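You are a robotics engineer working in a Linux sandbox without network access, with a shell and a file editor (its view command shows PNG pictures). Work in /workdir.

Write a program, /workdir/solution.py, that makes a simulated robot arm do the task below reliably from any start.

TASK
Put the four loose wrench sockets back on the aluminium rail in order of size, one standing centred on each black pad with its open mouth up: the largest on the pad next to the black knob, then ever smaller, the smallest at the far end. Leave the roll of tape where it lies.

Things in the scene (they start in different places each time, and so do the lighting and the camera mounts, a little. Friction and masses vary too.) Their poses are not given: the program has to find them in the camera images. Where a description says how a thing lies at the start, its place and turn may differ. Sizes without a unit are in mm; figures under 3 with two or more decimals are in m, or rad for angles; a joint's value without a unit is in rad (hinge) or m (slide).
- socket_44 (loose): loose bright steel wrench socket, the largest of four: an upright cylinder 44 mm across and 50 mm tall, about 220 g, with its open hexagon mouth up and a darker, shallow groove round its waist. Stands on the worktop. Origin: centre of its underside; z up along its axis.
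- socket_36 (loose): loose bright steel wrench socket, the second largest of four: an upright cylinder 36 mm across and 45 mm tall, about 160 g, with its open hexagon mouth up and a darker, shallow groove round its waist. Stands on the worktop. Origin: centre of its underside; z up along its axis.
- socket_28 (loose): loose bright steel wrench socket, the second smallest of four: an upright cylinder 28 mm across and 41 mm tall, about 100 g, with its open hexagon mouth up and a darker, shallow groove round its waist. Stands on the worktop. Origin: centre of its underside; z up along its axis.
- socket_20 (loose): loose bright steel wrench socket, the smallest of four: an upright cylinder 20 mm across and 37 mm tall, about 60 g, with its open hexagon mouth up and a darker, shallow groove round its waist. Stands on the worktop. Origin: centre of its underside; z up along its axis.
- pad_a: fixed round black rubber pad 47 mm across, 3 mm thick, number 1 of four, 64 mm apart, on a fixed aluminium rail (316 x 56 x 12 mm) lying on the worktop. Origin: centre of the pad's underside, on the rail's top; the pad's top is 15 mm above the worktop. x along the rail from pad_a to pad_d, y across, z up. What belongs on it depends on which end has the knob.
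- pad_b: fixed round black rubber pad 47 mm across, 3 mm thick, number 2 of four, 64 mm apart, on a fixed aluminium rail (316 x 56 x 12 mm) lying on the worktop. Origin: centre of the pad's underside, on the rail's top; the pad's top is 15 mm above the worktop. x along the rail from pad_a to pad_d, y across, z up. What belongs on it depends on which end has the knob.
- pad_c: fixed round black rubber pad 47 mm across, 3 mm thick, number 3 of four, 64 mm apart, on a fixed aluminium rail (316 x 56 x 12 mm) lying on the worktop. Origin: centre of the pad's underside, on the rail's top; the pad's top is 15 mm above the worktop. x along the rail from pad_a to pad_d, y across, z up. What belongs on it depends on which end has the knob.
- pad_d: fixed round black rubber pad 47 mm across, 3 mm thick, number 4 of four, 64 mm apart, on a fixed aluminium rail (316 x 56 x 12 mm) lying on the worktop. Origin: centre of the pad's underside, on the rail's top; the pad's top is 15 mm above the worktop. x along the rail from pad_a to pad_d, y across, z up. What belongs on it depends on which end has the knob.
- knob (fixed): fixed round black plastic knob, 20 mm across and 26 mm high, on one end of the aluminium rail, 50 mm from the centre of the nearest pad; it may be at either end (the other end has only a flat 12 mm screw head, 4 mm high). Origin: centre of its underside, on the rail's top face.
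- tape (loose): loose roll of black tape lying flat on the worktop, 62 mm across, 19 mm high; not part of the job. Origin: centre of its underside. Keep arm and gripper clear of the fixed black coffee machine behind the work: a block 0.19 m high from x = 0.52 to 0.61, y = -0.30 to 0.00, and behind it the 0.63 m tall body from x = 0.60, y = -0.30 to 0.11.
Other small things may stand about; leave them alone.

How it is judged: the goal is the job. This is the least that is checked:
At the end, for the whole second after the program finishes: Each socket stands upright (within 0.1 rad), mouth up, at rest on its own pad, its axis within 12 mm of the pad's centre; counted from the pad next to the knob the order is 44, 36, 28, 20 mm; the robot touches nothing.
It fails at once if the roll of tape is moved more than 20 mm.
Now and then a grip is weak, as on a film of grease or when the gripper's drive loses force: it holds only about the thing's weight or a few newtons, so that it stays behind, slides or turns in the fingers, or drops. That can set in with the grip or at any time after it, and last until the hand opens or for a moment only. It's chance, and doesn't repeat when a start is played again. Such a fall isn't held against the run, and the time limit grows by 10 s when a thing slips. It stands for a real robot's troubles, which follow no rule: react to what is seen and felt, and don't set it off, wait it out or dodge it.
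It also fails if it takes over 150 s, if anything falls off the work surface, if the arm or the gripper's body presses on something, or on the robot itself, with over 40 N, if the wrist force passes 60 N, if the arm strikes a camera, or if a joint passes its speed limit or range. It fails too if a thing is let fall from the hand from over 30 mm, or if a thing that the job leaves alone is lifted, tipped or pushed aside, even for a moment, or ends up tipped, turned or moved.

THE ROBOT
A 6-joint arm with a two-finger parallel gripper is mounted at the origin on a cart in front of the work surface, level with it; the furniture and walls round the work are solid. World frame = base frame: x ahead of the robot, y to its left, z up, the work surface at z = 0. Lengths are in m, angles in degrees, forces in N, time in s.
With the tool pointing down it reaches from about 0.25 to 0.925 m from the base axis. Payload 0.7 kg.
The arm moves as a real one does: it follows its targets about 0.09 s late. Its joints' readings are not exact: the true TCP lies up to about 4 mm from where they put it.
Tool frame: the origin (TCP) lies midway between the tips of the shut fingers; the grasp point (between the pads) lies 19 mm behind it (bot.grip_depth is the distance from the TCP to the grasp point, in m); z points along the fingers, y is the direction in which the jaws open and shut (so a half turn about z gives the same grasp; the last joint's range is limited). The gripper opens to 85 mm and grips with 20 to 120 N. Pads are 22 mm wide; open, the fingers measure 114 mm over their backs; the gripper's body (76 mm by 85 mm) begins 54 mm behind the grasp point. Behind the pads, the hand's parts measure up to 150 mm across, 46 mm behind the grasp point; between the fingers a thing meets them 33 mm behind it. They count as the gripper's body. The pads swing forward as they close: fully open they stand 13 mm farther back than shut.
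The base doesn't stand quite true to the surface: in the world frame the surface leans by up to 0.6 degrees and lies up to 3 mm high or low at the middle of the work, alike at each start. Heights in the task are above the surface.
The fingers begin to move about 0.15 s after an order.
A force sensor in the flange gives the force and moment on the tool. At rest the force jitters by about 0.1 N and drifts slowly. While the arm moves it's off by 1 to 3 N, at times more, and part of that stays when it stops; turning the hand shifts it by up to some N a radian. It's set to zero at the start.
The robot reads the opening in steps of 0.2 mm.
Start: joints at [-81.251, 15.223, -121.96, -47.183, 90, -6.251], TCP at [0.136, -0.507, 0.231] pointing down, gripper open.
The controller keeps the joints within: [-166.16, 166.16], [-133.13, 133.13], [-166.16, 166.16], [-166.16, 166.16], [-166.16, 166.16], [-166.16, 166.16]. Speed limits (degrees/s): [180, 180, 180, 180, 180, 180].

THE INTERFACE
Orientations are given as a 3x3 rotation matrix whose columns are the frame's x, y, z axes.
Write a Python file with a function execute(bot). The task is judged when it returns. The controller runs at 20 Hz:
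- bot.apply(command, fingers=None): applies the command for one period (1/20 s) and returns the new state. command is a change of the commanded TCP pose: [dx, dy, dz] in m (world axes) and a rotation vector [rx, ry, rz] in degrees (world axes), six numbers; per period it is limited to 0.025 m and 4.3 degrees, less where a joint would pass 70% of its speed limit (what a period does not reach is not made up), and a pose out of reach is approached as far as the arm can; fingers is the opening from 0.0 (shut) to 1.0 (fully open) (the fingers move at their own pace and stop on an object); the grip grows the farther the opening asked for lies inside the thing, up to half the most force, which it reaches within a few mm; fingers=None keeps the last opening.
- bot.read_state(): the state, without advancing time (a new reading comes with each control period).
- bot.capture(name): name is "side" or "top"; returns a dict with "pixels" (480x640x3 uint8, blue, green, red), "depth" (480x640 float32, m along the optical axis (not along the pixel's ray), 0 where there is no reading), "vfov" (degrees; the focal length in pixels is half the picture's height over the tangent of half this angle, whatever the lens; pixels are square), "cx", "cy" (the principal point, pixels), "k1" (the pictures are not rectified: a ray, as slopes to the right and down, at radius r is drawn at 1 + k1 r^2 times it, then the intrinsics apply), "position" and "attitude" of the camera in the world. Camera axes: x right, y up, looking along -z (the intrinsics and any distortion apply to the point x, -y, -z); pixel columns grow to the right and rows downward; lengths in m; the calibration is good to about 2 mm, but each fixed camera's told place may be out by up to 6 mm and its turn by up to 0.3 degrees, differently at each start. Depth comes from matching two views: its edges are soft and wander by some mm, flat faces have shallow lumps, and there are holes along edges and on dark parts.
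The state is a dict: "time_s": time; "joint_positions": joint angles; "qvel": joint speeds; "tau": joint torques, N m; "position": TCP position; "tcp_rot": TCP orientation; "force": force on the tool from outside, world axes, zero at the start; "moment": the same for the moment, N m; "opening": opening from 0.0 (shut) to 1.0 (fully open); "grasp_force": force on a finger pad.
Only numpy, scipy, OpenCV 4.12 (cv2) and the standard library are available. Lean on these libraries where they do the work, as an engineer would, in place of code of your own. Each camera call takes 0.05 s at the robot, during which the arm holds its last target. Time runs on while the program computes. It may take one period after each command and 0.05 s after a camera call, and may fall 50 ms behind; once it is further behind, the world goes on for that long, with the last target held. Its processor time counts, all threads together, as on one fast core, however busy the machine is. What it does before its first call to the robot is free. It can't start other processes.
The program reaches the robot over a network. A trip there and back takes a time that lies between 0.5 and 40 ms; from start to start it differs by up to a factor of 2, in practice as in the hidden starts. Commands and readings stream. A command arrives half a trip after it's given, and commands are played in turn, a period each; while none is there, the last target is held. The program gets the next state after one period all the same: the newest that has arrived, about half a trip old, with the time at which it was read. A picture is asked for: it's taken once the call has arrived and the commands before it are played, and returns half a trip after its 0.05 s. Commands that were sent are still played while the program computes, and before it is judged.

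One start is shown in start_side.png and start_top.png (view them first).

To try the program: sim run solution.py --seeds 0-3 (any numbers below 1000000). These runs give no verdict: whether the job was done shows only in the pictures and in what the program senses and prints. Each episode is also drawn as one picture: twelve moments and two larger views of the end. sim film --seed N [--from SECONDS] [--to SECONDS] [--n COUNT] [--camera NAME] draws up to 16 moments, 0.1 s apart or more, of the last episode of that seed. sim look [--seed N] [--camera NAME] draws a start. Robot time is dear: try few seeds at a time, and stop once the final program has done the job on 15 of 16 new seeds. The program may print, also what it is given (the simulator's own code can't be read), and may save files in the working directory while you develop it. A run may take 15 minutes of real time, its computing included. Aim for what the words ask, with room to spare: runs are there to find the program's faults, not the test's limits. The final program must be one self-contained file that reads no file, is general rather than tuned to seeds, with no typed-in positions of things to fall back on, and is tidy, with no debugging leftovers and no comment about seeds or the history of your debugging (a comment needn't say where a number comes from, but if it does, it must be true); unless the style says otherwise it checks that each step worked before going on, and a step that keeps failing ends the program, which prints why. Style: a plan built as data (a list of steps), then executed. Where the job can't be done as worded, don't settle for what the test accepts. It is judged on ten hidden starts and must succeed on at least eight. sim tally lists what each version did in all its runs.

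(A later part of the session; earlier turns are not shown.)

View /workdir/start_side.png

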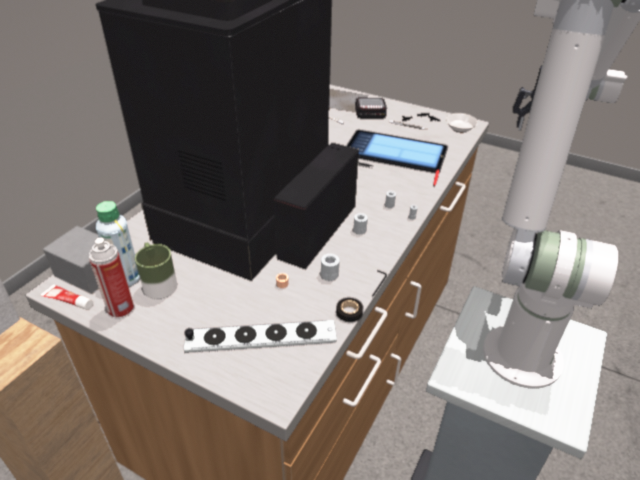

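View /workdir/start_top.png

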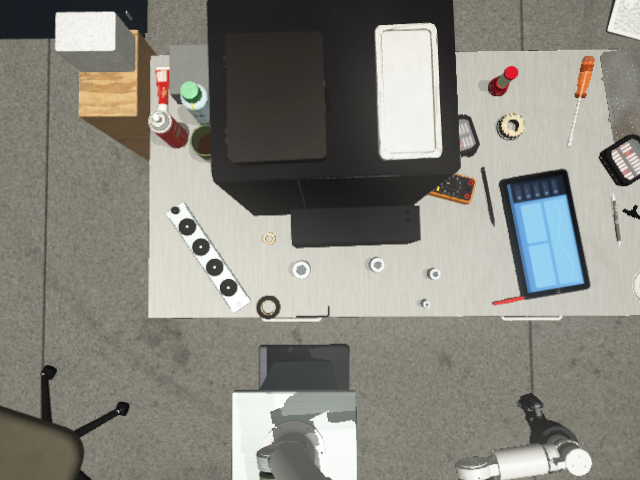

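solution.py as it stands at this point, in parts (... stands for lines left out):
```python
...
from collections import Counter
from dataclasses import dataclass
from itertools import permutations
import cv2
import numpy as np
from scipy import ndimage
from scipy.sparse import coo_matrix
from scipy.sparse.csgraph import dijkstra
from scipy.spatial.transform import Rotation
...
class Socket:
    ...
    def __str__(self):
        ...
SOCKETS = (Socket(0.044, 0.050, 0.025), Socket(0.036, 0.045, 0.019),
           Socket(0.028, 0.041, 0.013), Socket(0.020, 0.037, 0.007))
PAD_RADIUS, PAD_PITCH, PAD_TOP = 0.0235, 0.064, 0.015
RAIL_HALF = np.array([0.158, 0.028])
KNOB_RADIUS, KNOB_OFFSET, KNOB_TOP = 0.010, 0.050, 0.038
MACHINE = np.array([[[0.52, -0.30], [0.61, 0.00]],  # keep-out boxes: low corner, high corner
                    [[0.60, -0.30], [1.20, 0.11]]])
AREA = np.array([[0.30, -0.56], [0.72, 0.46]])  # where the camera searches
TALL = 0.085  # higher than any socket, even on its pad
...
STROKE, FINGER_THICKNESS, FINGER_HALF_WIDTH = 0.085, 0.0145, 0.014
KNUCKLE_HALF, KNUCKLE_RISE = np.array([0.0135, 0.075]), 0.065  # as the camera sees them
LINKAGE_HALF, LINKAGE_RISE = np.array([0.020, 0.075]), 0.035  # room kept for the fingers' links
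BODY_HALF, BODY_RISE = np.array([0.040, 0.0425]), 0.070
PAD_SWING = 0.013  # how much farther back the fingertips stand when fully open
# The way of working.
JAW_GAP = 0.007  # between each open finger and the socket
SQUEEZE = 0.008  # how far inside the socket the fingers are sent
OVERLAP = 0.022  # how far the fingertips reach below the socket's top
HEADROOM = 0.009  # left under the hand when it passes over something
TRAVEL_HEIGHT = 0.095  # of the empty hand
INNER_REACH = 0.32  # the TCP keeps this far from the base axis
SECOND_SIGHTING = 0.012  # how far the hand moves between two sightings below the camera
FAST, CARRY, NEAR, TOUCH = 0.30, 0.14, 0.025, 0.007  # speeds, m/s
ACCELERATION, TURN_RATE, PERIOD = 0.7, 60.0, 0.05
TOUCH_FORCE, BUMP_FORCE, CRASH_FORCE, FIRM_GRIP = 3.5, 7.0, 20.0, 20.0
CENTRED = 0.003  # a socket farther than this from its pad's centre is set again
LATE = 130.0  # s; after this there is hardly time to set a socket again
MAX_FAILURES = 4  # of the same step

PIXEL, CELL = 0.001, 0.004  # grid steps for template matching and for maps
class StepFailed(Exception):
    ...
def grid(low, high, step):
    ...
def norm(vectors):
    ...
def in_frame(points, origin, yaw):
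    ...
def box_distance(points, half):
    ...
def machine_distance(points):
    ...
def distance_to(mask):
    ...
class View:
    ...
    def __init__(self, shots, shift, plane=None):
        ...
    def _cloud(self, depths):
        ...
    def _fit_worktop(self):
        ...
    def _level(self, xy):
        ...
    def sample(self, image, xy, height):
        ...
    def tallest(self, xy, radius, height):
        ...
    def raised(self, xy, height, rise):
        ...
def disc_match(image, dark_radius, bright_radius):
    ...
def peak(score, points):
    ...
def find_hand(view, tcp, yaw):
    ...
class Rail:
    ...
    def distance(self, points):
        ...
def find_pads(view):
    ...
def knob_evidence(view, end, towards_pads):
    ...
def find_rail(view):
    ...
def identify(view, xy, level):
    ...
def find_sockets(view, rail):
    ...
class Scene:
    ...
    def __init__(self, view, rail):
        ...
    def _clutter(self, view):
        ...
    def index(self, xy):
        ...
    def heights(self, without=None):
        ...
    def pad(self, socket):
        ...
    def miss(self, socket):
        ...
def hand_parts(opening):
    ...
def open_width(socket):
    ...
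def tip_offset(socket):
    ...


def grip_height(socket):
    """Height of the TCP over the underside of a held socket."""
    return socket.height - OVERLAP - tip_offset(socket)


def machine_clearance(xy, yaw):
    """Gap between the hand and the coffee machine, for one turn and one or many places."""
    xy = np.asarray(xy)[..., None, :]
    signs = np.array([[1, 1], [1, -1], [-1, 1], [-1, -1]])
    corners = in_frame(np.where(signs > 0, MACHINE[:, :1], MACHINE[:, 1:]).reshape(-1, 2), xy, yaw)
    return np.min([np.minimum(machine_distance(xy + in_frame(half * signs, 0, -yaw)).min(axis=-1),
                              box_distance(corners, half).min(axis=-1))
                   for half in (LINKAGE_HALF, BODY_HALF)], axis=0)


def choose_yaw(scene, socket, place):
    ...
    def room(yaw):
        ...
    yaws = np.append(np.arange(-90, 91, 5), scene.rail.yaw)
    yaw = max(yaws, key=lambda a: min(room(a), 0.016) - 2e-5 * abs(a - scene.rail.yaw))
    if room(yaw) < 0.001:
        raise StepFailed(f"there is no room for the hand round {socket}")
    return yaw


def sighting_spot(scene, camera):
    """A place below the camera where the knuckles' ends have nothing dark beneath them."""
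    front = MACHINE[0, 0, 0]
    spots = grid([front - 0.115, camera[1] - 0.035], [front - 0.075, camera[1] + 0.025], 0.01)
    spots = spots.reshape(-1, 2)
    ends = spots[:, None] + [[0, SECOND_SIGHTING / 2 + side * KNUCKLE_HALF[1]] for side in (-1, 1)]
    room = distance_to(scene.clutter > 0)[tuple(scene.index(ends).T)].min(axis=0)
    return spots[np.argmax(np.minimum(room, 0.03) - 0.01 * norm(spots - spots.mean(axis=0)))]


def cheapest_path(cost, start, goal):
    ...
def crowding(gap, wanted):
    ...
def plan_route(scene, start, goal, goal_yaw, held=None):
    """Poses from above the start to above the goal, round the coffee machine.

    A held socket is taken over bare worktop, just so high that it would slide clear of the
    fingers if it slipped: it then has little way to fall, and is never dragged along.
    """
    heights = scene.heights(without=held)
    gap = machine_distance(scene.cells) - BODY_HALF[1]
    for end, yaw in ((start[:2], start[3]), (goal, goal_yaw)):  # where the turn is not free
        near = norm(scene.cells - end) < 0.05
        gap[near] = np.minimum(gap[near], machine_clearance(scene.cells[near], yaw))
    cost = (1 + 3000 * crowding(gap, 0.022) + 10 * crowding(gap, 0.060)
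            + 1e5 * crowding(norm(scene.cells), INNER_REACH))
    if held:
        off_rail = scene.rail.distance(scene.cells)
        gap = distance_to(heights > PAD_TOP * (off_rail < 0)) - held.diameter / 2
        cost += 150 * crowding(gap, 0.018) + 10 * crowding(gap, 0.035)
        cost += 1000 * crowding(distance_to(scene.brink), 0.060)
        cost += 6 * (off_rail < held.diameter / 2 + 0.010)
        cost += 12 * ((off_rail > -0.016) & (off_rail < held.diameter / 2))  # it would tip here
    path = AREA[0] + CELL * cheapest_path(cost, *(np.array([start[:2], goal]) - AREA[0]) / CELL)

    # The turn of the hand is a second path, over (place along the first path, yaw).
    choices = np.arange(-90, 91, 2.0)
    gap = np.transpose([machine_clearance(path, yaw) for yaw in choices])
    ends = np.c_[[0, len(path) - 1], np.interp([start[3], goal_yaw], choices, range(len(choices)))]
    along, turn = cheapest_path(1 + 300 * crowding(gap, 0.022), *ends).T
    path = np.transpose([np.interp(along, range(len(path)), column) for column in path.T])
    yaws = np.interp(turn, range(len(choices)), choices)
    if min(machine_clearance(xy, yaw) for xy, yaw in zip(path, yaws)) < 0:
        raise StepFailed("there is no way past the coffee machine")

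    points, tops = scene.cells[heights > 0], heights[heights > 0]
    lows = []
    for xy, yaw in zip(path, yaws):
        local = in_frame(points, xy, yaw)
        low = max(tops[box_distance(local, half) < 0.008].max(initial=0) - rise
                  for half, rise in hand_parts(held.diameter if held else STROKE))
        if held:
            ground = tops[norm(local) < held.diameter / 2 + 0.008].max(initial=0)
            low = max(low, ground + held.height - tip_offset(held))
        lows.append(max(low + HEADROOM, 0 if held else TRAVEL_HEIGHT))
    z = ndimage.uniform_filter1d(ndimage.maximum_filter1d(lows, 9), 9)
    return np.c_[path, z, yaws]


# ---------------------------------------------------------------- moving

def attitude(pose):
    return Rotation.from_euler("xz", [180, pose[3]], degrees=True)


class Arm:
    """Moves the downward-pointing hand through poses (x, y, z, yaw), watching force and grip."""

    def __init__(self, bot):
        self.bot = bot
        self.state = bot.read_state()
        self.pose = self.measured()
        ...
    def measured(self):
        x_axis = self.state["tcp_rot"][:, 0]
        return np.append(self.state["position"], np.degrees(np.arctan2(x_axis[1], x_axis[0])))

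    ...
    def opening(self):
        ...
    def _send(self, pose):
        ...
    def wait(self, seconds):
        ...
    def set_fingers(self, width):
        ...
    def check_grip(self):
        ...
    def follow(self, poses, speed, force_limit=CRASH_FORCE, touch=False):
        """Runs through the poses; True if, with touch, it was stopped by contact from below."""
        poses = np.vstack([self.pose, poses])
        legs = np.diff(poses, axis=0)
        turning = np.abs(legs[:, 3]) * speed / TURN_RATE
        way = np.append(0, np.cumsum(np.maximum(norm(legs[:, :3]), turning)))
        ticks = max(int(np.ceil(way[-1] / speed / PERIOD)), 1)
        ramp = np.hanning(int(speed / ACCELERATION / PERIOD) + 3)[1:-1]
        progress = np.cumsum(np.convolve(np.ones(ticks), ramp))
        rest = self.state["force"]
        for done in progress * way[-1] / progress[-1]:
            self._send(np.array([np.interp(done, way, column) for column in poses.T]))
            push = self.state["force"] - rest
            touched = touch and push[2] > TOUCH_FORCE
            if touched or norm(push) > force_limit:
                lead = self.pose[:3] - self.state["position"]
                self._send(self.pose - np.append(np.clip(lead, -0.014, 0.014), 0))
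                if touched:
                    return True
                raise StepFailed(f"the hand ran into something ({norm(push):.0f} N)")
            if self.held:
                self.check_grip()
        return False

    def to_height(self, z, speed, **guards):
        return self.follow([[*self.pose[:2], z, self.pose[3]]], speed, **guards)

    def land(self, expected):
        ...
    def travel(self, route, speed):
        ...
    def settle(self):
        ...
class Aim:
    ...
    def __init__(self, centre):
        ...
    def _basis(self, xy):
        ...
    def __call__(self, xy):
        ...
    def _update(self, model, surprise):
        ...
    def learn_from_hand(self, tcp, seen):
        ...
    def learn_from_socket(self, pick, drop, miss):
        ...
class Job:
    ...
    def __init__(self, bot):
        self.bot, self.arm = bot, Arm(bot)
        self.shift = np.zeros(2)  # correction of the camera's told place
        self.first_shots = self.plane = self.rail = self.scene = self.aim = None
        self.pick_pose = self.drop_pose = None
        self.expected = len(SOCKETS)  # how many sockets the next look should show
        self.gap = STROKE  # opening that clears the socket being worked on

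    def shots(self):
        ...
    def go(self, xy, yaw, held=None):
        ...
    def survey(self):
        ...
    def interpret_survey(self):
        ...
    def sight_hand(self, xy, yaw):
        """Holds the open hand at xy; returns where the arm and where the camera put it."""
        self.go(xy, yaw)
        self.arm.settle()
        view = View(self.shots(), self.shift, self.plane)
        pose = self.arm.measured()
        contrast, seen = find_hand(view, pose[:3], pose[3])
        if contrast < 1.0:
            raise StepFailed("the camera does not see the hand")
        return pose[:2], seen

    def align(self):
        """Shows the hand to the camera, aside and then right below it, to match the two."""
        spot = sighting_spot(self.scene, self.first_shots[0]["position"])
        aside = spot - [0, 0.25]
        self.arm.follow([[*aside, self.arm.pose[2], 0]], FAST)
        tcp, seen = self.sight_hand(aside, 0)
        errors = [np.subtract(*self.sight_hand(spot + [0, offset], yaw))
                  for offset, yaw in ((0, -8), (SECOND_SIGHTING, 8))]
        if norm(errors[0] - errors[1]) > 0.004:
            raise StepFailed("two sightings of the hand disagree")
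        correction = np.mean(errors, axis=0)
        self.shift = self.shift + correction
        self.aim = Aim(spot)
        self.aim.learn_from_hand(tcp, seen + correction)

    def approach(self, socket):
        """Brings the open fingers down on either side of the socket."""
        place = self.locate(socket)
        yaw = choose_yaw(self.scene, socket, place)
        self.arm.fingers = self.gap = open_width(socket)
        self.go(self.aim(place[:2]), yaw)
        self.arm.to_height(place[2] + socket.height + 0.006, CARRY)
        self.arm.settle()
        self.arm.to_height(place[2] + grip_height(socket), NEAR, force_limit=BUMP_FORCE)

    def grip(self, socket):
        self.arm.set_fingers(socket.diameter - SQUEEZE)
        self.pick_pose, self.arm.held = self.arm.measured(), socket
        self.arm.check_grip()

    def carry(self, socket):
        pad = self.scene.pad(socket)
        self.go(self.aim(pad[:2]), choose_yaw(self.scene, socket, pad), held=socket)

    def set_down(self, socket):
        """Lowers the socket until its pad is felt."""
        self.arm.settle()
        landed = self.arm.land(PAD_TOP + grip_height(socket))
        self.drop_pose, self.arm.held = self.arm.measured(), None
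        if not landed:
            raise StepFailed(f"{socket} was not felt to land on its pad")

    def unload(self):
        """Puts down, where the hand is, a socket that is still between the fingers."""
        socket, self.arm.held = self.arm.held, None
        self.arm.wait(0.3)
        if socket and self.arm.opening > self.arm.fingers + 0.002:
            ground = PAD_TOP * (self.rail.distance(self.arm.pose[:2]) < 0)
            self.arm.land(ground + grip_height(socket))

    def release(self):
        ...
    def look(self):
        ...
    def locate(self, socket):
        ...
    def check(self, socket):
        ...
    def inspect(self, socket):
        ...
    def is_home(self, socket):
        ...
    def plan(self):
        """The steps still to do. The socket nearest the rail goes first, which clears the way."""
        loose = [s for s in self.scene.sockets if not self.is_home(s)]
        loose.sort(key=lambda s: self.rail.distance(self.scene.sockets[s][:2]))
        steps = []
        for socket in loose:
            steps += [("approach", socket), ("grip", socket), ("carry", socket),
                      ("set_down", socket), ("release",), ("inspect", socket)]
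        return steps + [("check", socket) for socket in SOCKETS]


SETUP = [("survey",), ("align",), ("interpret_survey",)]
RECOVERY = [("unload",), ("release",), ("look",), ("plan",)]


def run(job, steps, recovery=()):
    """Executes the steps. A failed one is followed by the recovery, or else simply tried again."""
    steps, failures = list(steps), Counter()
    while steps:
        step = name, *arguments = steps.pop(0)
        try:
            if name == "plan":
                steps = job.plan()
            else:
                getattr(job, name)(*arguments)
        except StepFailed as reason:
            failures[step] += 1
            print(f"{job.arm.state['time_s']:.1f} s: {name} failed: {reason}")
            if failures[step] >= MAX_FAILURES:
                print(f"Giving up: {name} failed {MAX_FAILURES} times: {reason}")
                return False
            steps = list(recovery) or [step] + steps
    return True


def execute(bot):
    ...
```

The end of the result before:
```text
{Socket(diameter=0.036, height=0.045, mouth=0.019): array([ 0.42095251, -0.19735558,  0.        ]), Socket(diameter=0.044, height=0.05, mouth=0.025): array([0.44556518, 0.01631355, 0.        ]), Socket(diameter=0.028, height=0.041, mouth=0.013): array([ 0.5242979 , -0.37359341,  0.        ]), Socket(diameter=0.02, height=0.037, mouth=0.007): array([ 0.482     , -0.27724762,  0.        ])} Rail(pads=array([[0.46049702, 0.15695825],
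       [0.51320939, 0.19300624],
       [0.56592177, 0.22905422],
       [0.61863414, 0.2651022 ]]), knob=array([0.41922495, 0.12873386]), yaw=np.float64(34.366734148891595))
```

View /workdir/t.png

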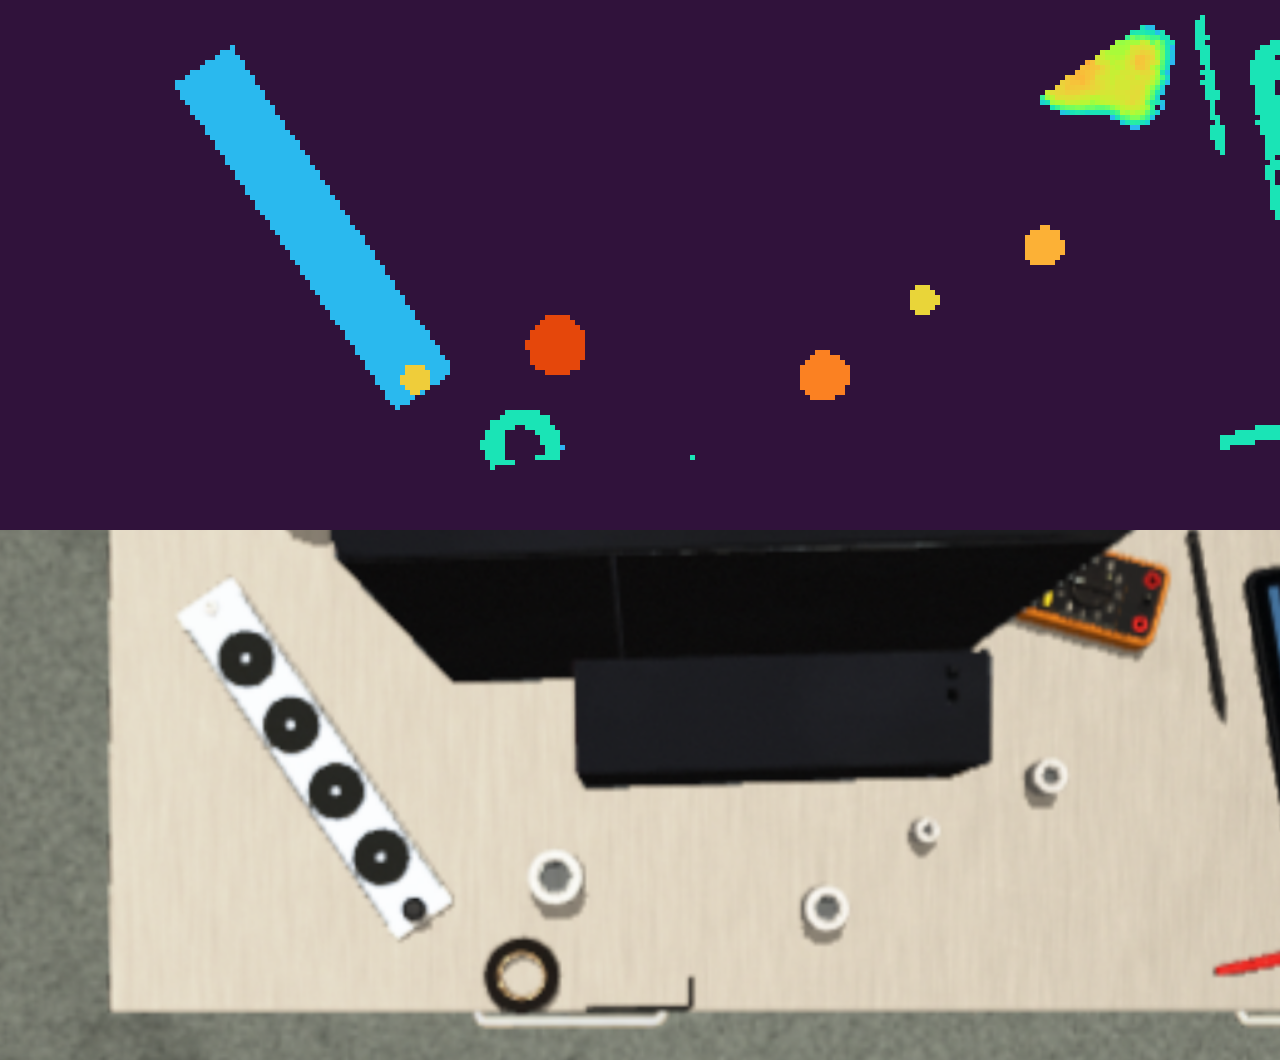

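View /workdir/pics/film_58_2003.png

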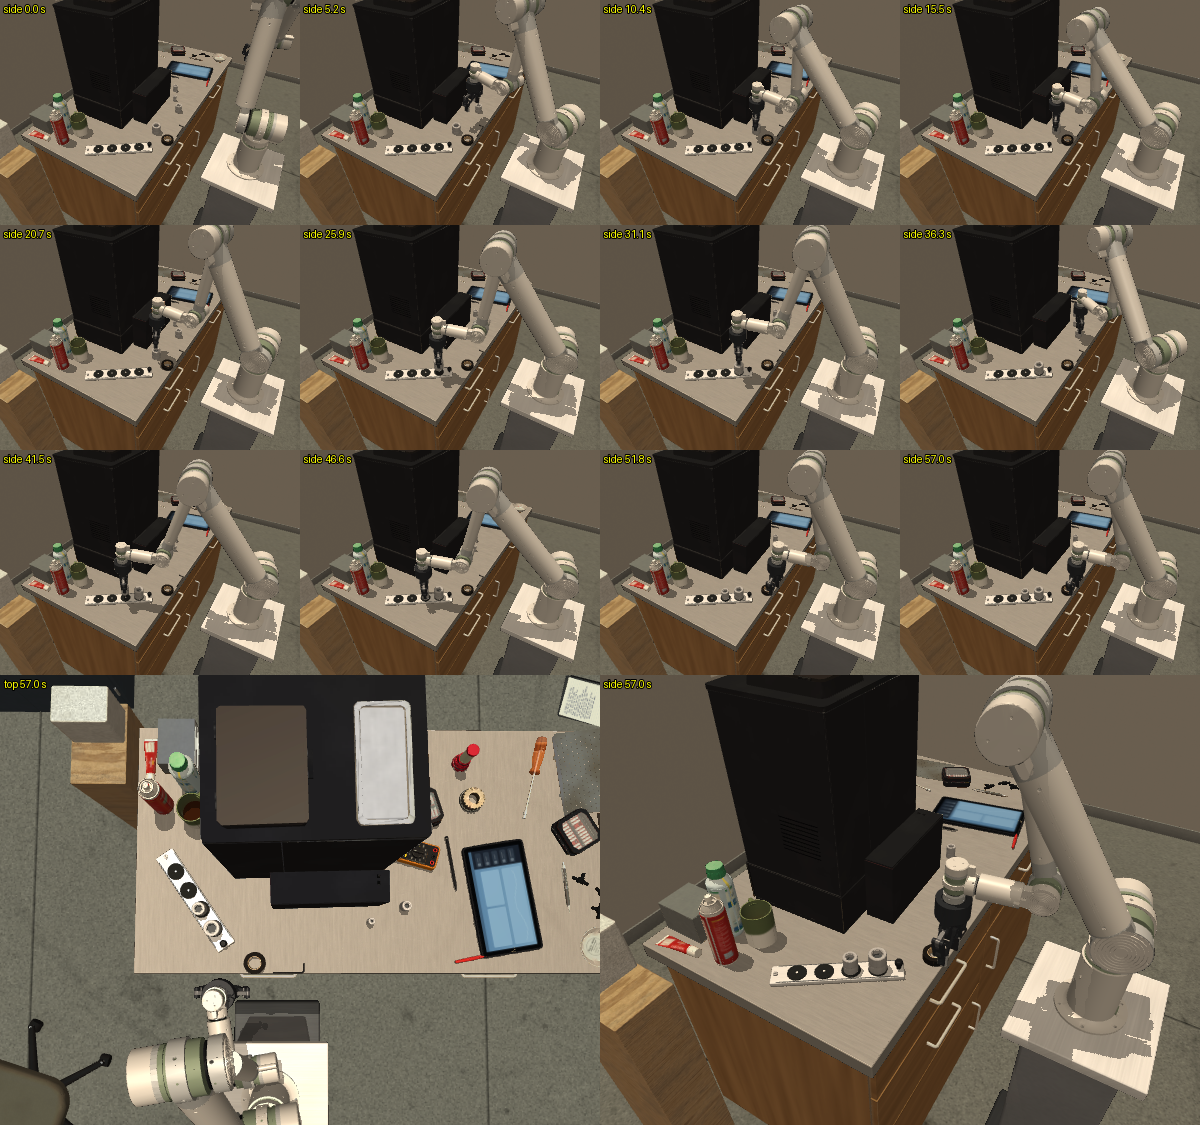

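```bash
cd /workdir; python3 - <<'E'
s=open('solution.py').read()
def cut(a,b,new):
    global s
    i=s.index(a);j=s.index(b,i);s=s[:i]+new+s[j:]
def rep(a,b):
    global s
    assert s.count(a)==1,a
    s=s.replace(a,b)
cut("def machine_clearance","def sighting_spot",'''def backwards(yaw):
    """The direction in which the wrist moves when the hand leans."""
    return in_frame(np.array([-1.0, 0.0]), 0, -yaw)


def machine_clearance(xy, yaw, lean=0):
    """Gap between the hand and the coffee machine, for one attitude and one or many places."""
    signs = np.array([[1, 1], [1, -1], [-1, 1], [-1, -1]])
    corners = np.where(signs > 0, MACHINE[:, :1], MACHINE[:, 1:]).reshape(-1, 2)
    gaps = []
    for half, rise in (LINKAGE_HALF, LINKAGE_RISE), (BODY_HALF, BODY_RISE):
        centre = xy[..., None, :] + rise * np.tan(np.radians(lean)) * backwards(yaw)
        gaps += [machine_distance(centre + in_frame(half * signs, 0, -yaw)).min(axis=-1),
                 box_distance(in_frame(corners, centre, yaw), half).min(axis=-1)]
    return np.min(gaps, axis=0)


def is_cornered(place):
    """Whether the coffee machine is too near for the upright hand, however it is turned."""
    return max(machine_clearance(place[:2], yaw) for yaw in YAWS) < 0.008


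def choose_yaw(scene, socket, place, lean=0):
    """The turn of the hand that leaves room round the socket; if possible, jaws across the rail.

    A leaning hand also needs room to draw the socket out, and to stand upright at the end.
    """
    heights = scene.heights(without=socket)
    near = (heights > 0) & (norm(scene.cells - place[:2]) < 0.16)
    points, tops = scene.cells[near], heights[near]
    tcp_height = place[2] + grip_height(socket)

    def room(yaw):
        way = DRAW_OUT if lean else 0
        local = in_frame(points, place[:2] + way / 2 * backwards(yaw), yaw)
        gaps = [box_distance(local[tops > tcp_height + rise - 0.004], half + [way / 2, 0])
                for half, rise in hand_parts(open_width(socket))]
        end = place[:2] + way * backwards(yaw)
        if lean:
            gaps.append(norm(points - end) - socket.diameter / 2)
        return min(np.concatenate(gaps).min(initial=1),
                   machine_clearance(place[:2], yaw, lean), machine_clearance(end, yaw))

    yaws = np.append(YAWS, scene.rail.yaw)
    yaw = max(yaws, key=lambda a: min(room(a), 0.016) - 2e-5 * abs(a - scene.rail.yaw))
    if room(yaw) < 0.001:
        raise StepFailed(f"there is no room for the hand round {socket}")
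    return yaw


''')
rep("SECOND_SIGHTING = ","YAWS = np.arange(-90, 91, 5.0)  # turns of the hand to choose from\nLEAN, DRAW_OUT = 13.0, 0.035  # for fetching a socket from close by the coffee machine\nSECOND_SIGHTING = ")
rep("return np.c_[path, z, yaws]","return np.c_[path, z, yaws, np.zeros(len(z))]")
rep('Rotation.from_euler("xz", [180, pose[3]], degrees=True)','Rotation.from_euler("xyz", [180, -pose[4], pose[3]], degrees=True)')
rep("Moves the downward-pointing hand through poses (x, y, z, yaw), watching force and grip.","Moves the hand through poses (x, y, z, yaw, lean), watching force and grip.")
rep('''        x_axis = self.state["tcp_rot"][:, 0]
        return np.append(self.state["position"], np.degrees(np.arctan2(x_axis[1], x_axis[0])))
''','''        x, y, z = self.state["tcp_rot"][:, 0]
        return np.append(self.state["position"], np.degrees([np.arctan2(y, x), np.arcsin(z)]))
''')
rep("turning = np.abs(legs[:, 3]) * speed / TURN_RATE","turning = (np.abs(legs[:, 3]) / TURN_RATE + np.abs(legs[:, 4]) / LEAN_RATE) * speed")
rep("ACCELERATION, TURN_RATE, PERIOD = 0.7, 60.0, 0.05","ACCELERATION, TURN_RATE, LEAN_RATE, PERIOD = 0.7, 60.0, 20.0, 0.05")
rep("np.append(np.clip(lead, -0.014, 0.014), 0)","np.append(np.clip(lead, -0.014, 0.014), [0, 0])")
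rep("[[*self.pose[:2], z, self.pose[3]]]","[[*self.pose[:2], z, *self.pose[3:]]]")
rep("[[*aside, self.arm.pose[2], 0]]","[[*aside, self.arm.pose[2], 0, 0]]")
cut("    def approach(self","    def grip(self",'''    def approach(self, socket, lean=0):
        """Brings the open fingers down on either side of the socket."""
        place = self.locate(socket)
        yaw = choose_yaw(self.scene, socket, place, lean)
        xy = self.aim(place[:2])
        self.arm.fingers = self.gap = open_width(socket)
        if lean:
            self.porch = xy + DRAW_OUT * backwards(yaw)
            self.go(self.porch, yaw)
            self.arm.follow([[*p, self.arm.pose[2], yaw, lean] for p in (self.porch, xy)], CARRY)
        else:
            self.go(xy, yaw)
        self.arm.to_height(place[2] + socket.height + 0.006, CARRY)
        self.arm.settle()
        self.arm.to_height(place[2] + grip_height(socket), NEAR, force_limit=BUMP_FORCE)

''')
rep('''    def carry(self''','''    def draw_out(self, socket):
        """Takes the socket away from the coffee machine and stands it on the worktop again."""
        level = self.arm.pose[2]
        self.arm.travel(np.array([[*self.porch, level + HEADROOM, *self.arm.pose[3:]]]), 2 * NEAR)
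        self.arm.settle()
        self.arm.land(level)
        self.arm.held = None

    def straighten(self):
        """Brings a leaning hand upright, away from the coffee machine."""
        yaw, lean = self.arm.pose[3:]
        if lean > 1:
            route = [[*self.porch, TRAVEL_HEIGHT, yaw, angle] for angle in (lean, 0)]
            self.arm.travel(np.array(route), CARRY)

    def carry(self''')
rep("        self.pick_pose = self.drop_pose = None\n","        self.pick_pose = self.drop_pose = None\n        self.porch = None  # where a leaning hand has room to stand upright\n        self.failures = Counter()  # by step\n")
cut('        """The steps still to do.',"SETUP =",'''        """The steps still to do. The socket nearest the rail goes first, which clears the way.

        One that the hand could not get at waits until the others are gone.
        """
        def order(socket):
            blocked = self.failures["approach", socket] + self.failures["approach", socket, LEAN]
            return blocked, self.rail.distance(self.scene.sockets[socket][:2])

        steps = []
        for socket in sorted((s for s in self.scene.sockets if not self.is_home(s)), key=order):
            if is_cornered(self.scene.sockets[socket]) and not self.scene.sockets[socket][2]:
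                return steps + [("approach", socket, LEAN), ("grip", socket), ("draw_out", socket),
                                ("release",), ("straighten",), ("look",), ("plan",)]
            steps += [("approach", socket), ("grip", socket), ("carry", socket),
                      ("set_down", socket), ("release",), ("inspect", socket)]
        return steps + [("check", socket) for socket in SOCKETS]


''')
rep('[("unload",), ("release",), ("look",), ("plan",)]','[("unload",), ("release",), ("straighten",), ("look",), ("plan",)]')
rep("steps, failures = list(steps), Counter()","steps = list(steps)")
rep("            failures[step] += 1","            job.failures[step] += 1")
rep("if failures[step] >=","if job.failures[step] >=")
rep('''    """Whether the coffee machine is too near for the upright hand, however it is turned."""
    return max(''','''    """Whether a place on the worktop is too near the coffee machine for the upright hand."""
    return place[2] == 0 and max(''')
rep(" and not self.scene.sockets[socket][2]","")
rep('''        self.arm.land(level)
        self.arm.held = None
''','''        self.land(socket, level)
''')
rep('''        self.arm.settle()
        self.land(socket, level)''','''        self.land(socket, level)''')
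cut("    def set_down","    def unload",'''    def set_down(self, socket):
        self.land(socket, PAD_TOP + grip_height(socket))

    def land(self, socket, tcp_height):
        """Lowers the socket until the ground is felt."""
        self.arm.settle()
        landed = self.arm.land(tcp_height)
        self.drop_pose, self.arm.held = self.arm.measured(), None
        if not landed:
            raise StepFailed(f"{socket} was not felt to land")

''')
open('solution.py','w').write(s)
E
awk 'length>100' solution.py
python3 - <<'E'
import pickle,sys
sys.path.insert(0,'/workdir')
from solution import *
v=View(pickle.load(open('/workdir/data/s2003.pkl','rb'))['top'],np.zeros(2));sc=Scene(v,find_rail(v));k=SOCKETS[3]
for q in SOCKETS[:3]: del sc.sockets[q]
for p in([.482,-.277],[.49,-.1],[.475,-.15],[.47,-.15],[.5,-.335],[.53,-.34],[.49,.02],[.53,.04],[.56,.05]):
    p=np.r_[p,0];sc.sockets[k]=p
    try:
        l=LEAN*is_cornered(p);y=choose_yaw(sc,k,p,l);e=p[:2]+DRAW_OUT*backwards(y)*(l>0);print(p,l,y,machine_clearance(p[:2],y,l).round(3),is_cornered(np.r_[e,0]));plan_route(sc,np.array([.305,.111,.095,0,0]),e,y)
    except StepFailed as e: print(p,e)
E
python3 mkdev.py; sim run dev.py --seeds 2003,122
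```

```text
[ 0.482 -0.277  0.   ] 13.0 0.0 0.014 False
[ 0.49 -0.1   0.  ] 13.0 0.0 0.006 False
[ 0.475 -0.15   0.   ] 13.0 5.0 0.018 False
[ 0.47 -0.15  0.  ] 0.0 0.0 0.01 False
[ 0.5   -0.335  0.   ] 13.0 55.0 0.016 False
[ 0.53 -0.34  0.  ] 13.0 90.0 0.016 False
[0.49 0.02 0.  ] 13.0 -30.0 0.012 False
[0.53 0.04 0.  ] 13.0 -55.0 0.002 False
[0.56 0.05 0.  ] there is no room for the hand round the 20 mm socket
seed 2003: ran (93.17 s, 3.41 s of it while the program computed)
  peaks (forces smoothed over 0.04 s; joint_speed as a share of its limit): {'wrist_N': 7.82, 'joint_speed': 0.47}
  printed:
    shift [3.1 2.1] [ 0.2  0.   3.  -0. ]
      10.8 grip the 44 mm socket open 42.3 F 61 yaw 25 | carry Fmin 61 | down dz 0.6 peak 10 | miss [ 0.8 -0. ] aim [-0.1 -0.   4.9 -0.6]
      24.9 grip the 36 mm socket open 34.1 F 60 yaw 34 | carry Fmin 60 | down dz 0.9 peak 8 | miss [0.2 0.5] aim [-0.2 -0.1  5.1 -1.4]
      42.6 grip the 20 mm socket open 17.9 F 59 yaw 0  54.8 grip the 20 mm socket open 17.9 F 59 yaw 20 | carry Fmin 59 | down dz 0.8 peak 7 | miss [-1.5 -0.1] aim [ 0.1  0.2  3.5 -1. ]
      75.2 grip the 28 mm socket open 26.1 F 60 yaw 60 | carry Fmin 60 | down dz 2.0 peak 7 | miss [0.1 0.3] aim [ 0.1  0.2  3.4 -1.3]
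    Done: the four sockets stand in order, centred to 1.5 mm.
    end {44: 0.8, 36: 0.5, 28: 0.4, 20: 1.5}
    tag 44140
seed 122: ran (91.44 s, 3.59 s of it while the program computed)
  peaks (forces smoothed over 0.04 s; joint_speed as a share of its limit): {'wrist_N': 9.78, 'joint_speed': 0.42}
  printed:
    shift [4.4 4.9] [ 0.3  0.   5.  -0. ]
      12.6 grip the 28 mm socket open 26.1 F 60 yaw -45  23.3 grip the 28 mm socket open 26.1 F 60 yaw 12 | carry Fmin 59 | down dz -0.4 peak 8 | miss [1.2 0.6] aim [-0.2 -0.   7.4 -0.7]
      38.8 grip the 36 mm socket open 34.3 F 60 yaw 12 | carry Fmin 60 | down dz 0.4 peak 10 | miss [1.7 1.9] aim [ 0.2 -0.3  8.6 -3.7]
      55.1 grip the 20 mm socket open 17.9 F 59 yaw 12 | carry Fmin 59 | down dz 0.5 peak 8 | miss [-0.4  1.6] aim [ 0.7 -0.3  7.9 -5.4]
      76.5 grip the 44 mm socket open 42.0 F 63 yaw 60 | carry Fmin 62 | down dz 2.5 peak 12 | miss [0.1 0.7] aim [ 0.7 -0.3  8.  -5.7]
    Done: the four sockets stand in order, centred to 2.5 mm.
    end {36: 2.5, 44: 0.7, 28: 1.3, 20: 1.7}
    tag 43598
seed 122 drawn, picture: /workdir/pics/film_61_122.png
seed 2003 drawn, picture: /workdir/pics/film_61_2003.png
2 run
```

```bash
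cd /workdir; sim film --seed 2003 --from 40 --to 50 --n 6 --camera side; sed -i 's/self\.land(socket/self.lower(socket/; s/def land(self, socket, tcp_height)/def lower(self, socket, tcp_height)/' solution.py; sed -n '/^class Job/,$p' solution.py | sed -n '60,150p'; sim run solution.py --seeds 3000-3007
```

```text
picture: /workdir/pics/part_2_2003.png
        yaw = choose_yaw(self.scene, socket, place, lean)
        xy = self.aim(place[:2])
        self.arm.fingers = self.gap = open_width(socket)
        if lean:
            self.porch = xy + DRAW_OUT * backwards(yaw)
            self.go(self.porch, yaw)
            self.arm.follow([[*p, self.arm.pose[2], yaw, lean] for p in (self.porch, xy)], CARRY)
        else:
            self.go(xy, yaw)
        self.arm.to_height(place[2] + socket.height + 0.006, CARRY)
        self.arm.settle()
        self.arm.to_height(place[2] + grip_height(socket), NEAR, force_limit=BUMP_FORCE)

    def grip(self, socket):
        self.arm.set_fingers(socket.diameter - SQUEEZE)
        self.pick_pose, self.arm.held = self.arm.measured(), socket
        self.arm.check_grip()

    def draw_out(self, socket):
        """Takes the socket away from the coffee machine and stands it on the worktop again."""
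        level = self.arm.pose[2]
        self.arm.travel(np.array([[*self.porch, level + HEADROOM, *self.arm.pose[3:]]]), 2 * NEAR)
        self.lower(socket, level)

    def straighten(self):
        """Brings a leaning hand upright, away from the coffee machine."""
        yaw, lean = self.arm.pose[3:]
        if lean > 1:
            route = [[*self.porch, TRAVEL_HEIGHT, yaw, angle] for angle in (lean, 0)]
            self.arm.travel(np.array(route), CARRY)

    def carry(self, socket):
        pad = self.scene.pad(socket)
        self.go(self.aim(pad[:2]), choose_yaw(self.scene, socket, pad), held=socket)

    def set_down(self, socket):
        self.lower(socket, PAD_TOP + grip_height(socket))

    def lower(self, socket, tcp_height):
        """Lowers the socket until the ground is felt."""
        self.arm.settle()
        landed = self.arm.land(tcp_height)
        self.drop_pose, self.arm.held = self.arm.measured(), None
        if not landed:
            raise StepFailed(f"{socket} was not felt to land")

    def unload(self):
        """Puts down, where the hand is, a socket that is still between the fingers."""
        socket, self.arm.held = self.arm.held, None
        self.arm.wait(0.3)
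        if socket and self.arm.opening > self.arm.fingers + 0.002:
            ground = PAD_TOP * (self.rail.distance(self.arm.pose[:2]) < 0)
            self.arm.land(ground + grip_height(socket))

    def release(self):
        self.arm.set_fingers(self.gap)
        if self.arm.opening < self.gap - 0.003:
            raise StepFailed("the hand does not open")

    def look(self):
        """Takes the arm off the worktop and looks; from elsewhere too if a socket is not seen."""
        scenes = []
        for bearing in np.radians([20, -25, 50]):
            self.go((INNER_REACH + 0.005) * np.array([np.cos(bearing), np.sin(bearing)]), 0)
            self.arm.wait(0.1)
            scenes.append(Scene(View(self.shots(), self.shift, self.plane), self.rail))
            if len(scenes[-1].sockets) >= self.expected:
                break
        self.scene = max(scenes, key=lambda scene: len(scene.sockets))
        self.expected = len(self.scene.sockets)

    def locate(self, socket):
        if socket not in self.scene.sockets:
            self.expected = len(SOCKETS)
            raise StepFailed(f"{socket} is not seen standing mouth up")
        return self.scene.sockets[socket]

    def check(self, socket):
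        self.locate(socket)
        if not self.is_home(socket):
            miss = norm(self.scene.miss(socket))
            raise StepFailed(f"{socket} stands {miss * 1000:.1f} mm off its pad's centre")

    def inspect(self, socket):
        """Looks whether the socket stands centred, and learns from what it is off."""
        self.look()
        if socket in self.scene.sockets:
            self.aim.learn_from_socket(self.pick_pose, self.drop_pose, self.scene.miss(socket))
        self.check(socket)

    def is_home(self, socket):
seed 3000: ran (91.38 s, 4.08 s of it while the program computed)
  peaks (forces smoothed over 0.04 s; joint_speed as a share of its limit): {'wrist_N': 11.45, 'joint_speed': 0.5}
  printed:
    21.8 s: inspect failed: the 28 mm socket stands 3.1 mm off its pad's centre
    Done: the four sockets stand in order, centred to 1.2 mm.
seed 3001: ran (102.92 s, 4.46 s of it while the program computed)
  peaks (forces smoothed over 0.04 s; joint_speed as a share of its limit): {'wrist_N': 12.88, 'joint_speed': 0.48}
  printed:
    43.1 s: carry failed: the grip on the 28 mm socket is weak (8 N)
    54.4 s: carry failed: the grip on the 28 mm socket is weak (18 N)
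    Done: the four sockets stand in order, centred to 1.5 mm.
seed 3002: ran (77.63 s, 3.75 s of it while the program computed)
  peaks (forces smoothed over 0.04 s; joint_speed as a share of its limit): {'wrist_N': 11.83, 'joint_speed': 0.45}
  printed:
    Done: the four sockets stand in order, centred to 2.4 mm.
seed 3003: ran (103.53 s, 4.02 s of it while the program computed)
  peaks (forces smoothed over 0.04 s; joint_speed as a share of its limit): {'wrist_N': 10.33, 'joint_speed': 0.47}
  printed:
    46.3 s: carry failed: the grip on the 28 mm socket is weak (12 N)
    59.6 s: carry failed: the grip on the 28 mm socket is weak (16 N)
    Done: the four sockets stand in order, centred to 2.1 mm.
seed 3004: ran (88.35 s, 3.48 s of it while the program computed)
  peaks (forces smoothed over 0.04 s; joint_speed as a share of its limit): {'wrist_N': 12.36, 'joint_speed': 0.47}
  printed:
    43.0 s: carry failed: the grip on the 28 mm socket is weak (17 N)
    Done: the four sockets stand in order, centred to 2.0 mm.
seed 3005: ran (89.84 s, 3.33 s of it while the program computed)
  peaks (forces smoothed over 0.04 s; joint_speed as a share of its limit): {'wrist_N': 11.33, 'joint_speed': 0.5}
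  printed:
    11.2 s: carry failed: the grip on the 36 mm socket is weak (8 N)
    Done: the four sockets stand in order, centred to 2.2 mm.
seed 3006: ran (94.83 s, 3.8 s of it while the program computed)
  peaks (forces smoothed over 0.04 s; joint_speed as a share of its limit): {'wrist_N': 11.77, 'joint_speed': 0.48}
  printed:
    11.1 s: carry failed: the grip on the 36 mm socket is weak (12 N)
    37.2 s: carry failed: the grip on the 28 mm socket is weak (14 N)
    Done: the four sockets stand in order, centred to 2.0 mm.
seed 3007: ran (79.47 s, 3.53 s of it while the program computed)
  peaks (forces smoothed over 0.04 s; joint_speed as a share of its limit): {'wrist_N': 9.81, 'joint_speed': 0.47}
  printed:
    Done: the four sockets stand in order, centred to 2.3 mm.
seed 3000 drawn, picture: /workdir/pics/film_69_3000.png
seed 3001 drawn, picture: /workdir/pics/film_69_3001.png
seed 3002 drawn, picture: /workdir/pics/film_69_3002.png
seed 3003 drawn, picture: /workdir/pics/film_69_3003.png
seed 3004 drawn, picture: /workdir/pics/film_69_3004.png
seed 3005 drawn, picture: /workdir/pics/film_69_3005.png
seed 3006 drawn, picture: /workdir/pics/film_69_3006.png
seed 3007 drawn, picture: /workdir/pics/film_69_3007.png
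8 run
```

View /workdir/pics/part_2_2003.png

```bash
cd /workdir; sim run solution.py --seeds 3008-3015; sim tally; python3 - <<'E'
import cv2,glob,numpy as np
I=[]
for s in range(3000,3016):
    f=sorted(glob.glob(f'/workdir/pics/film_*_{s}.png'))[-1];im=cv2.imread(f)
    I.append(cv2.resize(im[675+170:675+350,600+130:600+400],(486,324),interpolation=cv2.INTER_CUBIC))
cv2.imwrite('/workdir/t.png',np.vstack([np.hstack(I[k:k+4]) for k in range(0,16,4)]))
E
```

View /workdir/t.png

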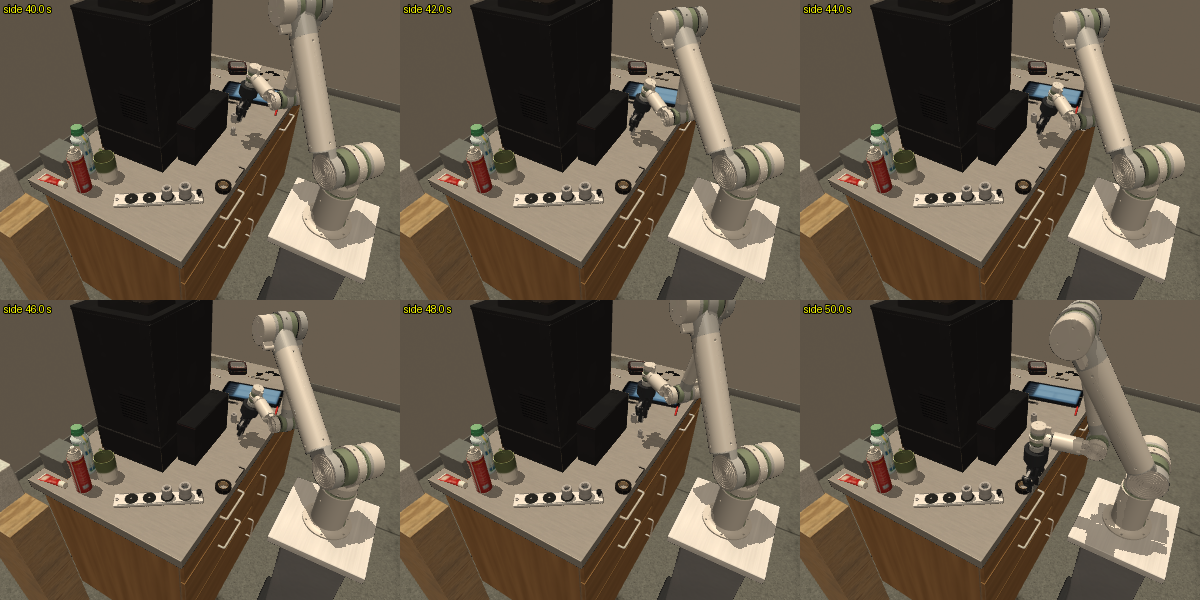

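```text
seed 3008: ran (78.2 s, 3.08 s of it while the program computed)
  peaks (forces smoothed over 0.04 s; joint_speed as a share of its limit): {'wrist_N': 12.37, 'joint_speed': 0.46}
  printed:
    Done: the four sockets stand in order, centred to 1.8 mm.
seed 3009: ran (96.42 s, 4.45 s of it while the program computed)
  peaks (forces smoothed over 0.04 s; joint_speed as a share of its limit): {'wrist_N': 11.68, 'joint_speed': 0.34}
  printed:
    42.2 s: carry failed: the grip on the 20 mm socket is weak (7 N)
    52.3 s: carry failed: the grip on the 20 mm socket is weak (5 N)
    Done: the four sockets stand in order, centred to 2.7 mm.
seed 3010: ran (74.17 s, 3.06 s of it while the program computed)
  peaks (forces smoothed over 0.04 s; joint_speed as a share of its limit): {'wrist_N': 22.43, 'joint_speed': 0.34}
  printed:
    48.9 s: set_down failed: the grip on the 36 mm socket is weak (17 N)
    Done: the four sockets stand in order, centred to 1.4 mm.
seed 3011: ran (74.55 s, 2.89 s of it while the program computed)
  peaks (forces smoothed over 0.04 s; joint_speed as a share of its limit): {'wrist_N': 10.91, 'joint_speed': 0.47}
  printed:
    Done: the four sockets stand in order, centred to 2.8 mm.
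seed 3012: ran (77.79 s, 3.25 s of it while the program computed)
  peaks (forces smoothed over 0.04 s; joint_speed as a share of its limit): {'wrist_N': 12.43, 'joint_speed': 0.51}
  printed:
    Done: the four sockets stand in order, centred to 1.8 mm.
seed 3013: ran (100.56 s, 3.89 s of it while the program computed)
  peaks (forces smoothed over 0.04 s; joint_speed as a share of its limit): {'wrist_N': 13.0, 'joint_speed': 0.49}
  printed:
    26.4 s: carry failed: the grip on the 20 mm socket is weak (19 N)
    74.8 s: carry failed: the grip on the 36 mm socket is weak (9 N)
    Done: the four sockets stand in order, centred to 2.4 mm.
seed 3014: ran (77.44 s, 3.27 s of it while the program computed)
  peaks (forces smoothed over 0.04 s; joint_speed as a share of its limit): {'wrist_N': 14.08, 'joint_speed': 0.45}
  printed:
    Done: the four sockets stand in order, centred to 2.0 mm.
seed 3015: ran (91.79 s, 3.53 s of it while the program computed)
  peaks (forces smoothed over 0.04 s; joint_speed as a share of its limit): {'wrist_N': 14.08, 'joint_speed': 0.48}
  printed:
    21.1 s: inspect failed: the 28 mm socket stands 3.3 mm off its pad's centre
    Done: the four sockets stand in order, centred to 1.0 mm.
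seed 3008 drawn, picture: /workdir/pics/film_77_3008.png
seed 3009 drawn, picture: /workdir/pics/film_77_3009.png
seed 3010 drawn, picture: /workdir/pics/film_77_3010.png
seed 3011 drawn, picture: /workdir/pics/film_77_3011.png
seed 3012 drawn, picture: /workdir/pics/film_77_3012.png
seed 3013 drawn, picture: /workdir/pics/film_77_3013.png
seed 3014 drawn, picture: /workdir/pics/film_77_3014.png
seed 3015 drawn, picture: /workdir/pics/film_77_3015.png
8 run
versions 1-2: 9 runs
version 3, probe2.py: 2 runs, on seeds 1-2; peak wrist force 1 N, highest fall 0 mm, largest shift of a thing to be left alone 0 mm
version 4, probe3.py: 1 runs, on seeds 0; peak wrist force 34 N, highest fall 0 mm, largest shift of a thing to be left alone 0 mm
version 5, dev.py: 3 runs, on seeds 0-2; peak wrist force 13 N, highest fall 0 mm, largest shift of a thing to be left alone 0 mm
version 6, dev.py: 6 runs, on seeds 3-8; peak wrist force 14 N, highest fall 0 mm, largest shift of a thing to be left alone 0 mm
version 7, dev.py: 6 runs, on seeds 9-14; peak wrist force 13 N, highest fall 0 mm, largest shift of a thing to be left alone 0 mm
version 8, droptest.py: 3 runs, on seeds 15-17; peak wrist force 16 N, highest fall 27 mm, largest shift of a thing to be left alone 0 mm
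version 9, grab.py: 13 runs, on seeds 106,110-111,115,117,120,122,124,126,132-133,137,2003; peak wrist force 0 N, highest fall 0 mm, largest shift of a thing to be left alone 0 mm
version 10, dev.py: 6 runs, on seeds 106,115,120,122,132,137; peak wrist force 15 N, highest fall 0 mm, largest shift of a thing to be left alone 0 mm
version 11, cal.py: 2 runs, on seeds 2,110; peak wrist force 1 N, highest fall 0 mm, largest shift of a thing to be left alone 0 mm
version 12, solution.py: 8 runs, on seeds 2000-2007; peak wrist force 14 N, highest fall 0 mm, largest shift of a thing to be left alone 0 mm
version 13, dev.py: 2 runs, on seeds 122,2003; peak wrist force 10 N, highest fall 0 mm, largest shift of a thing to be left alone 0 mm
version 14, solution.py as it stands: 16 runs, on seeds 3000-3015; peak wrist force 22 N, highest fall 5 mm, largest shift of a thing to be left alone 0 mm
```

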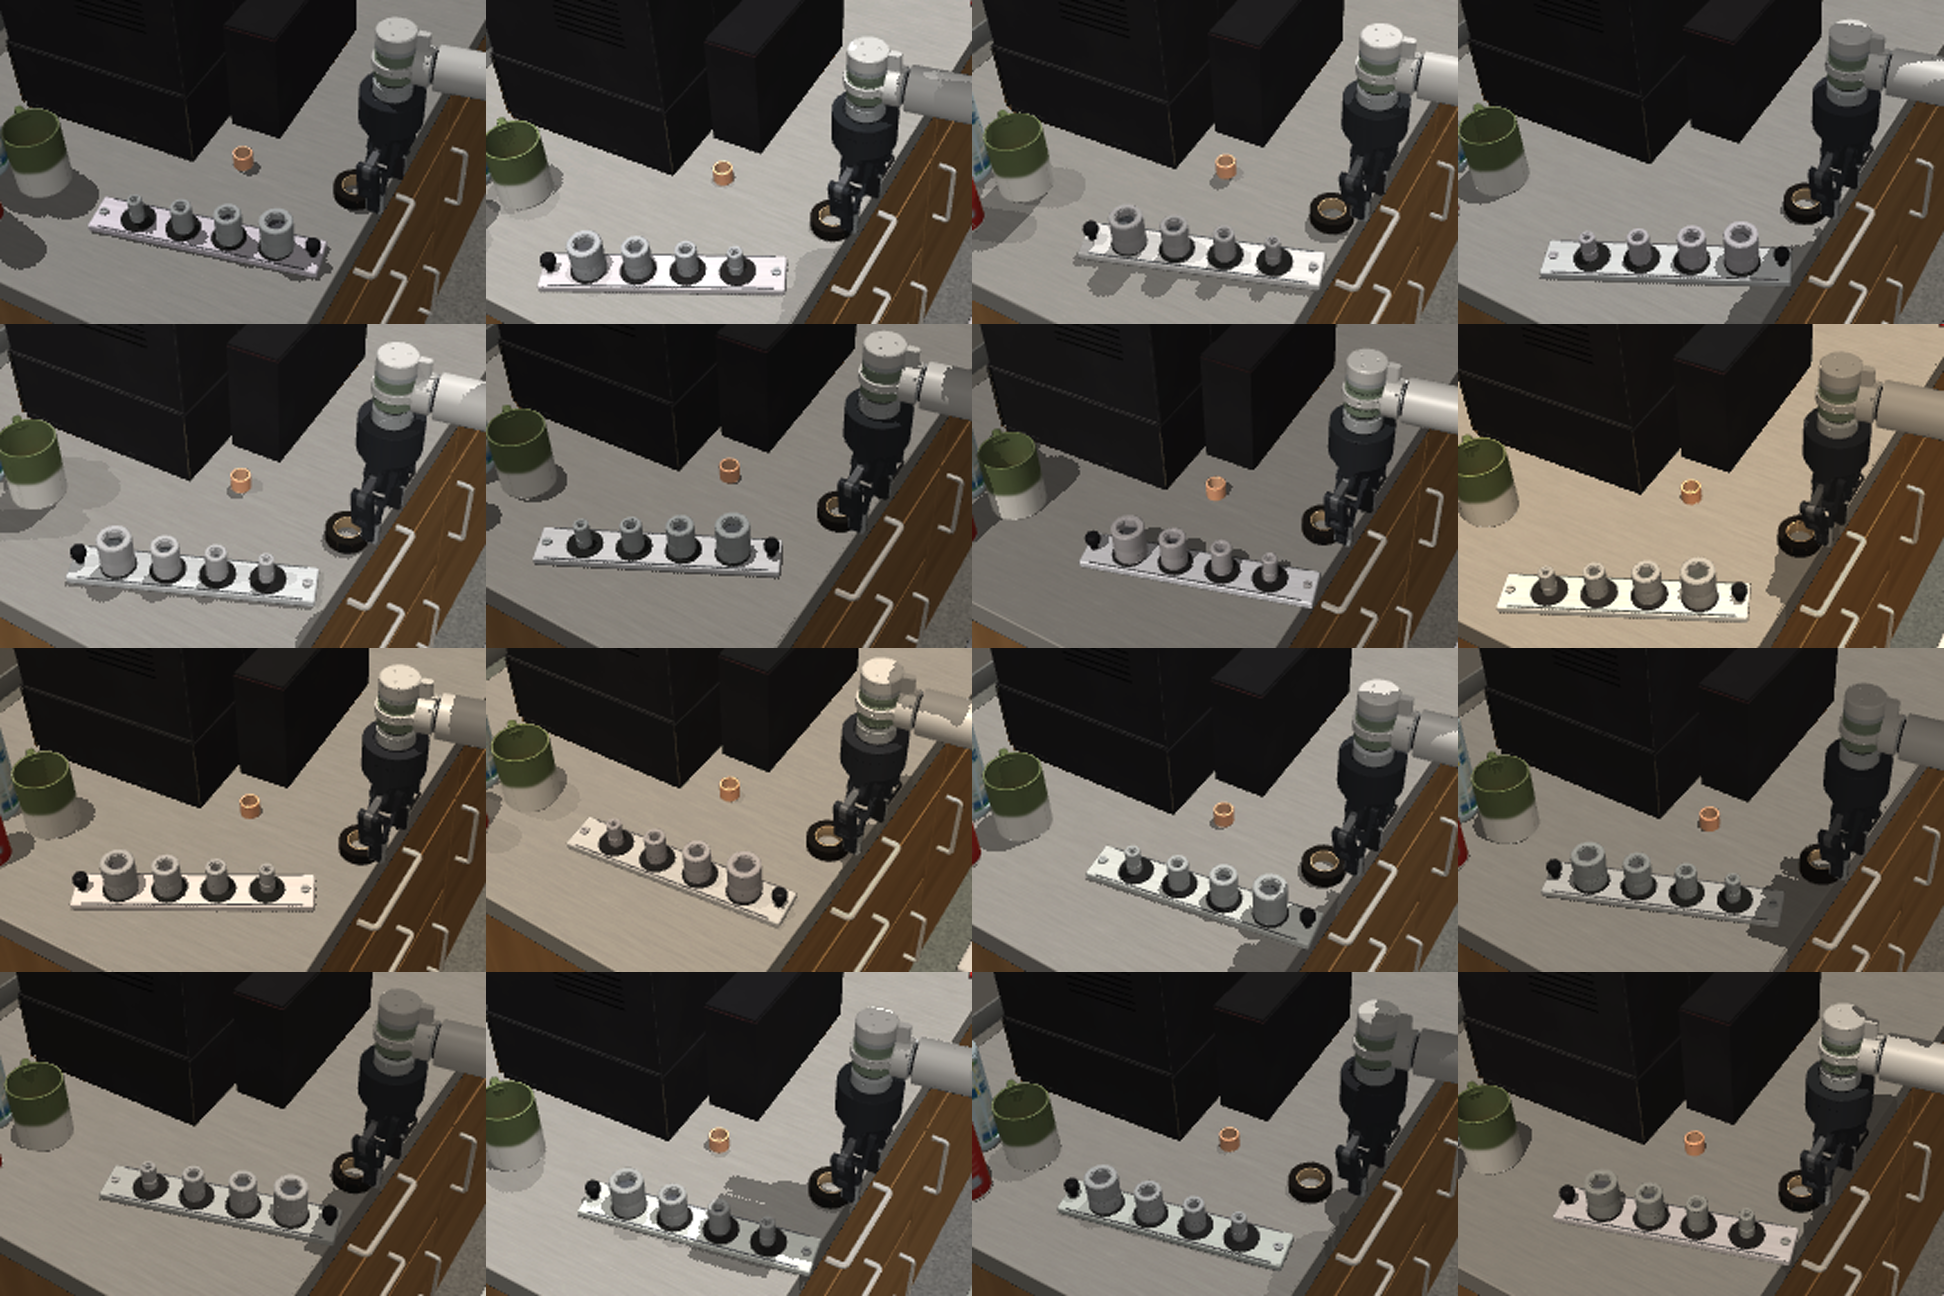

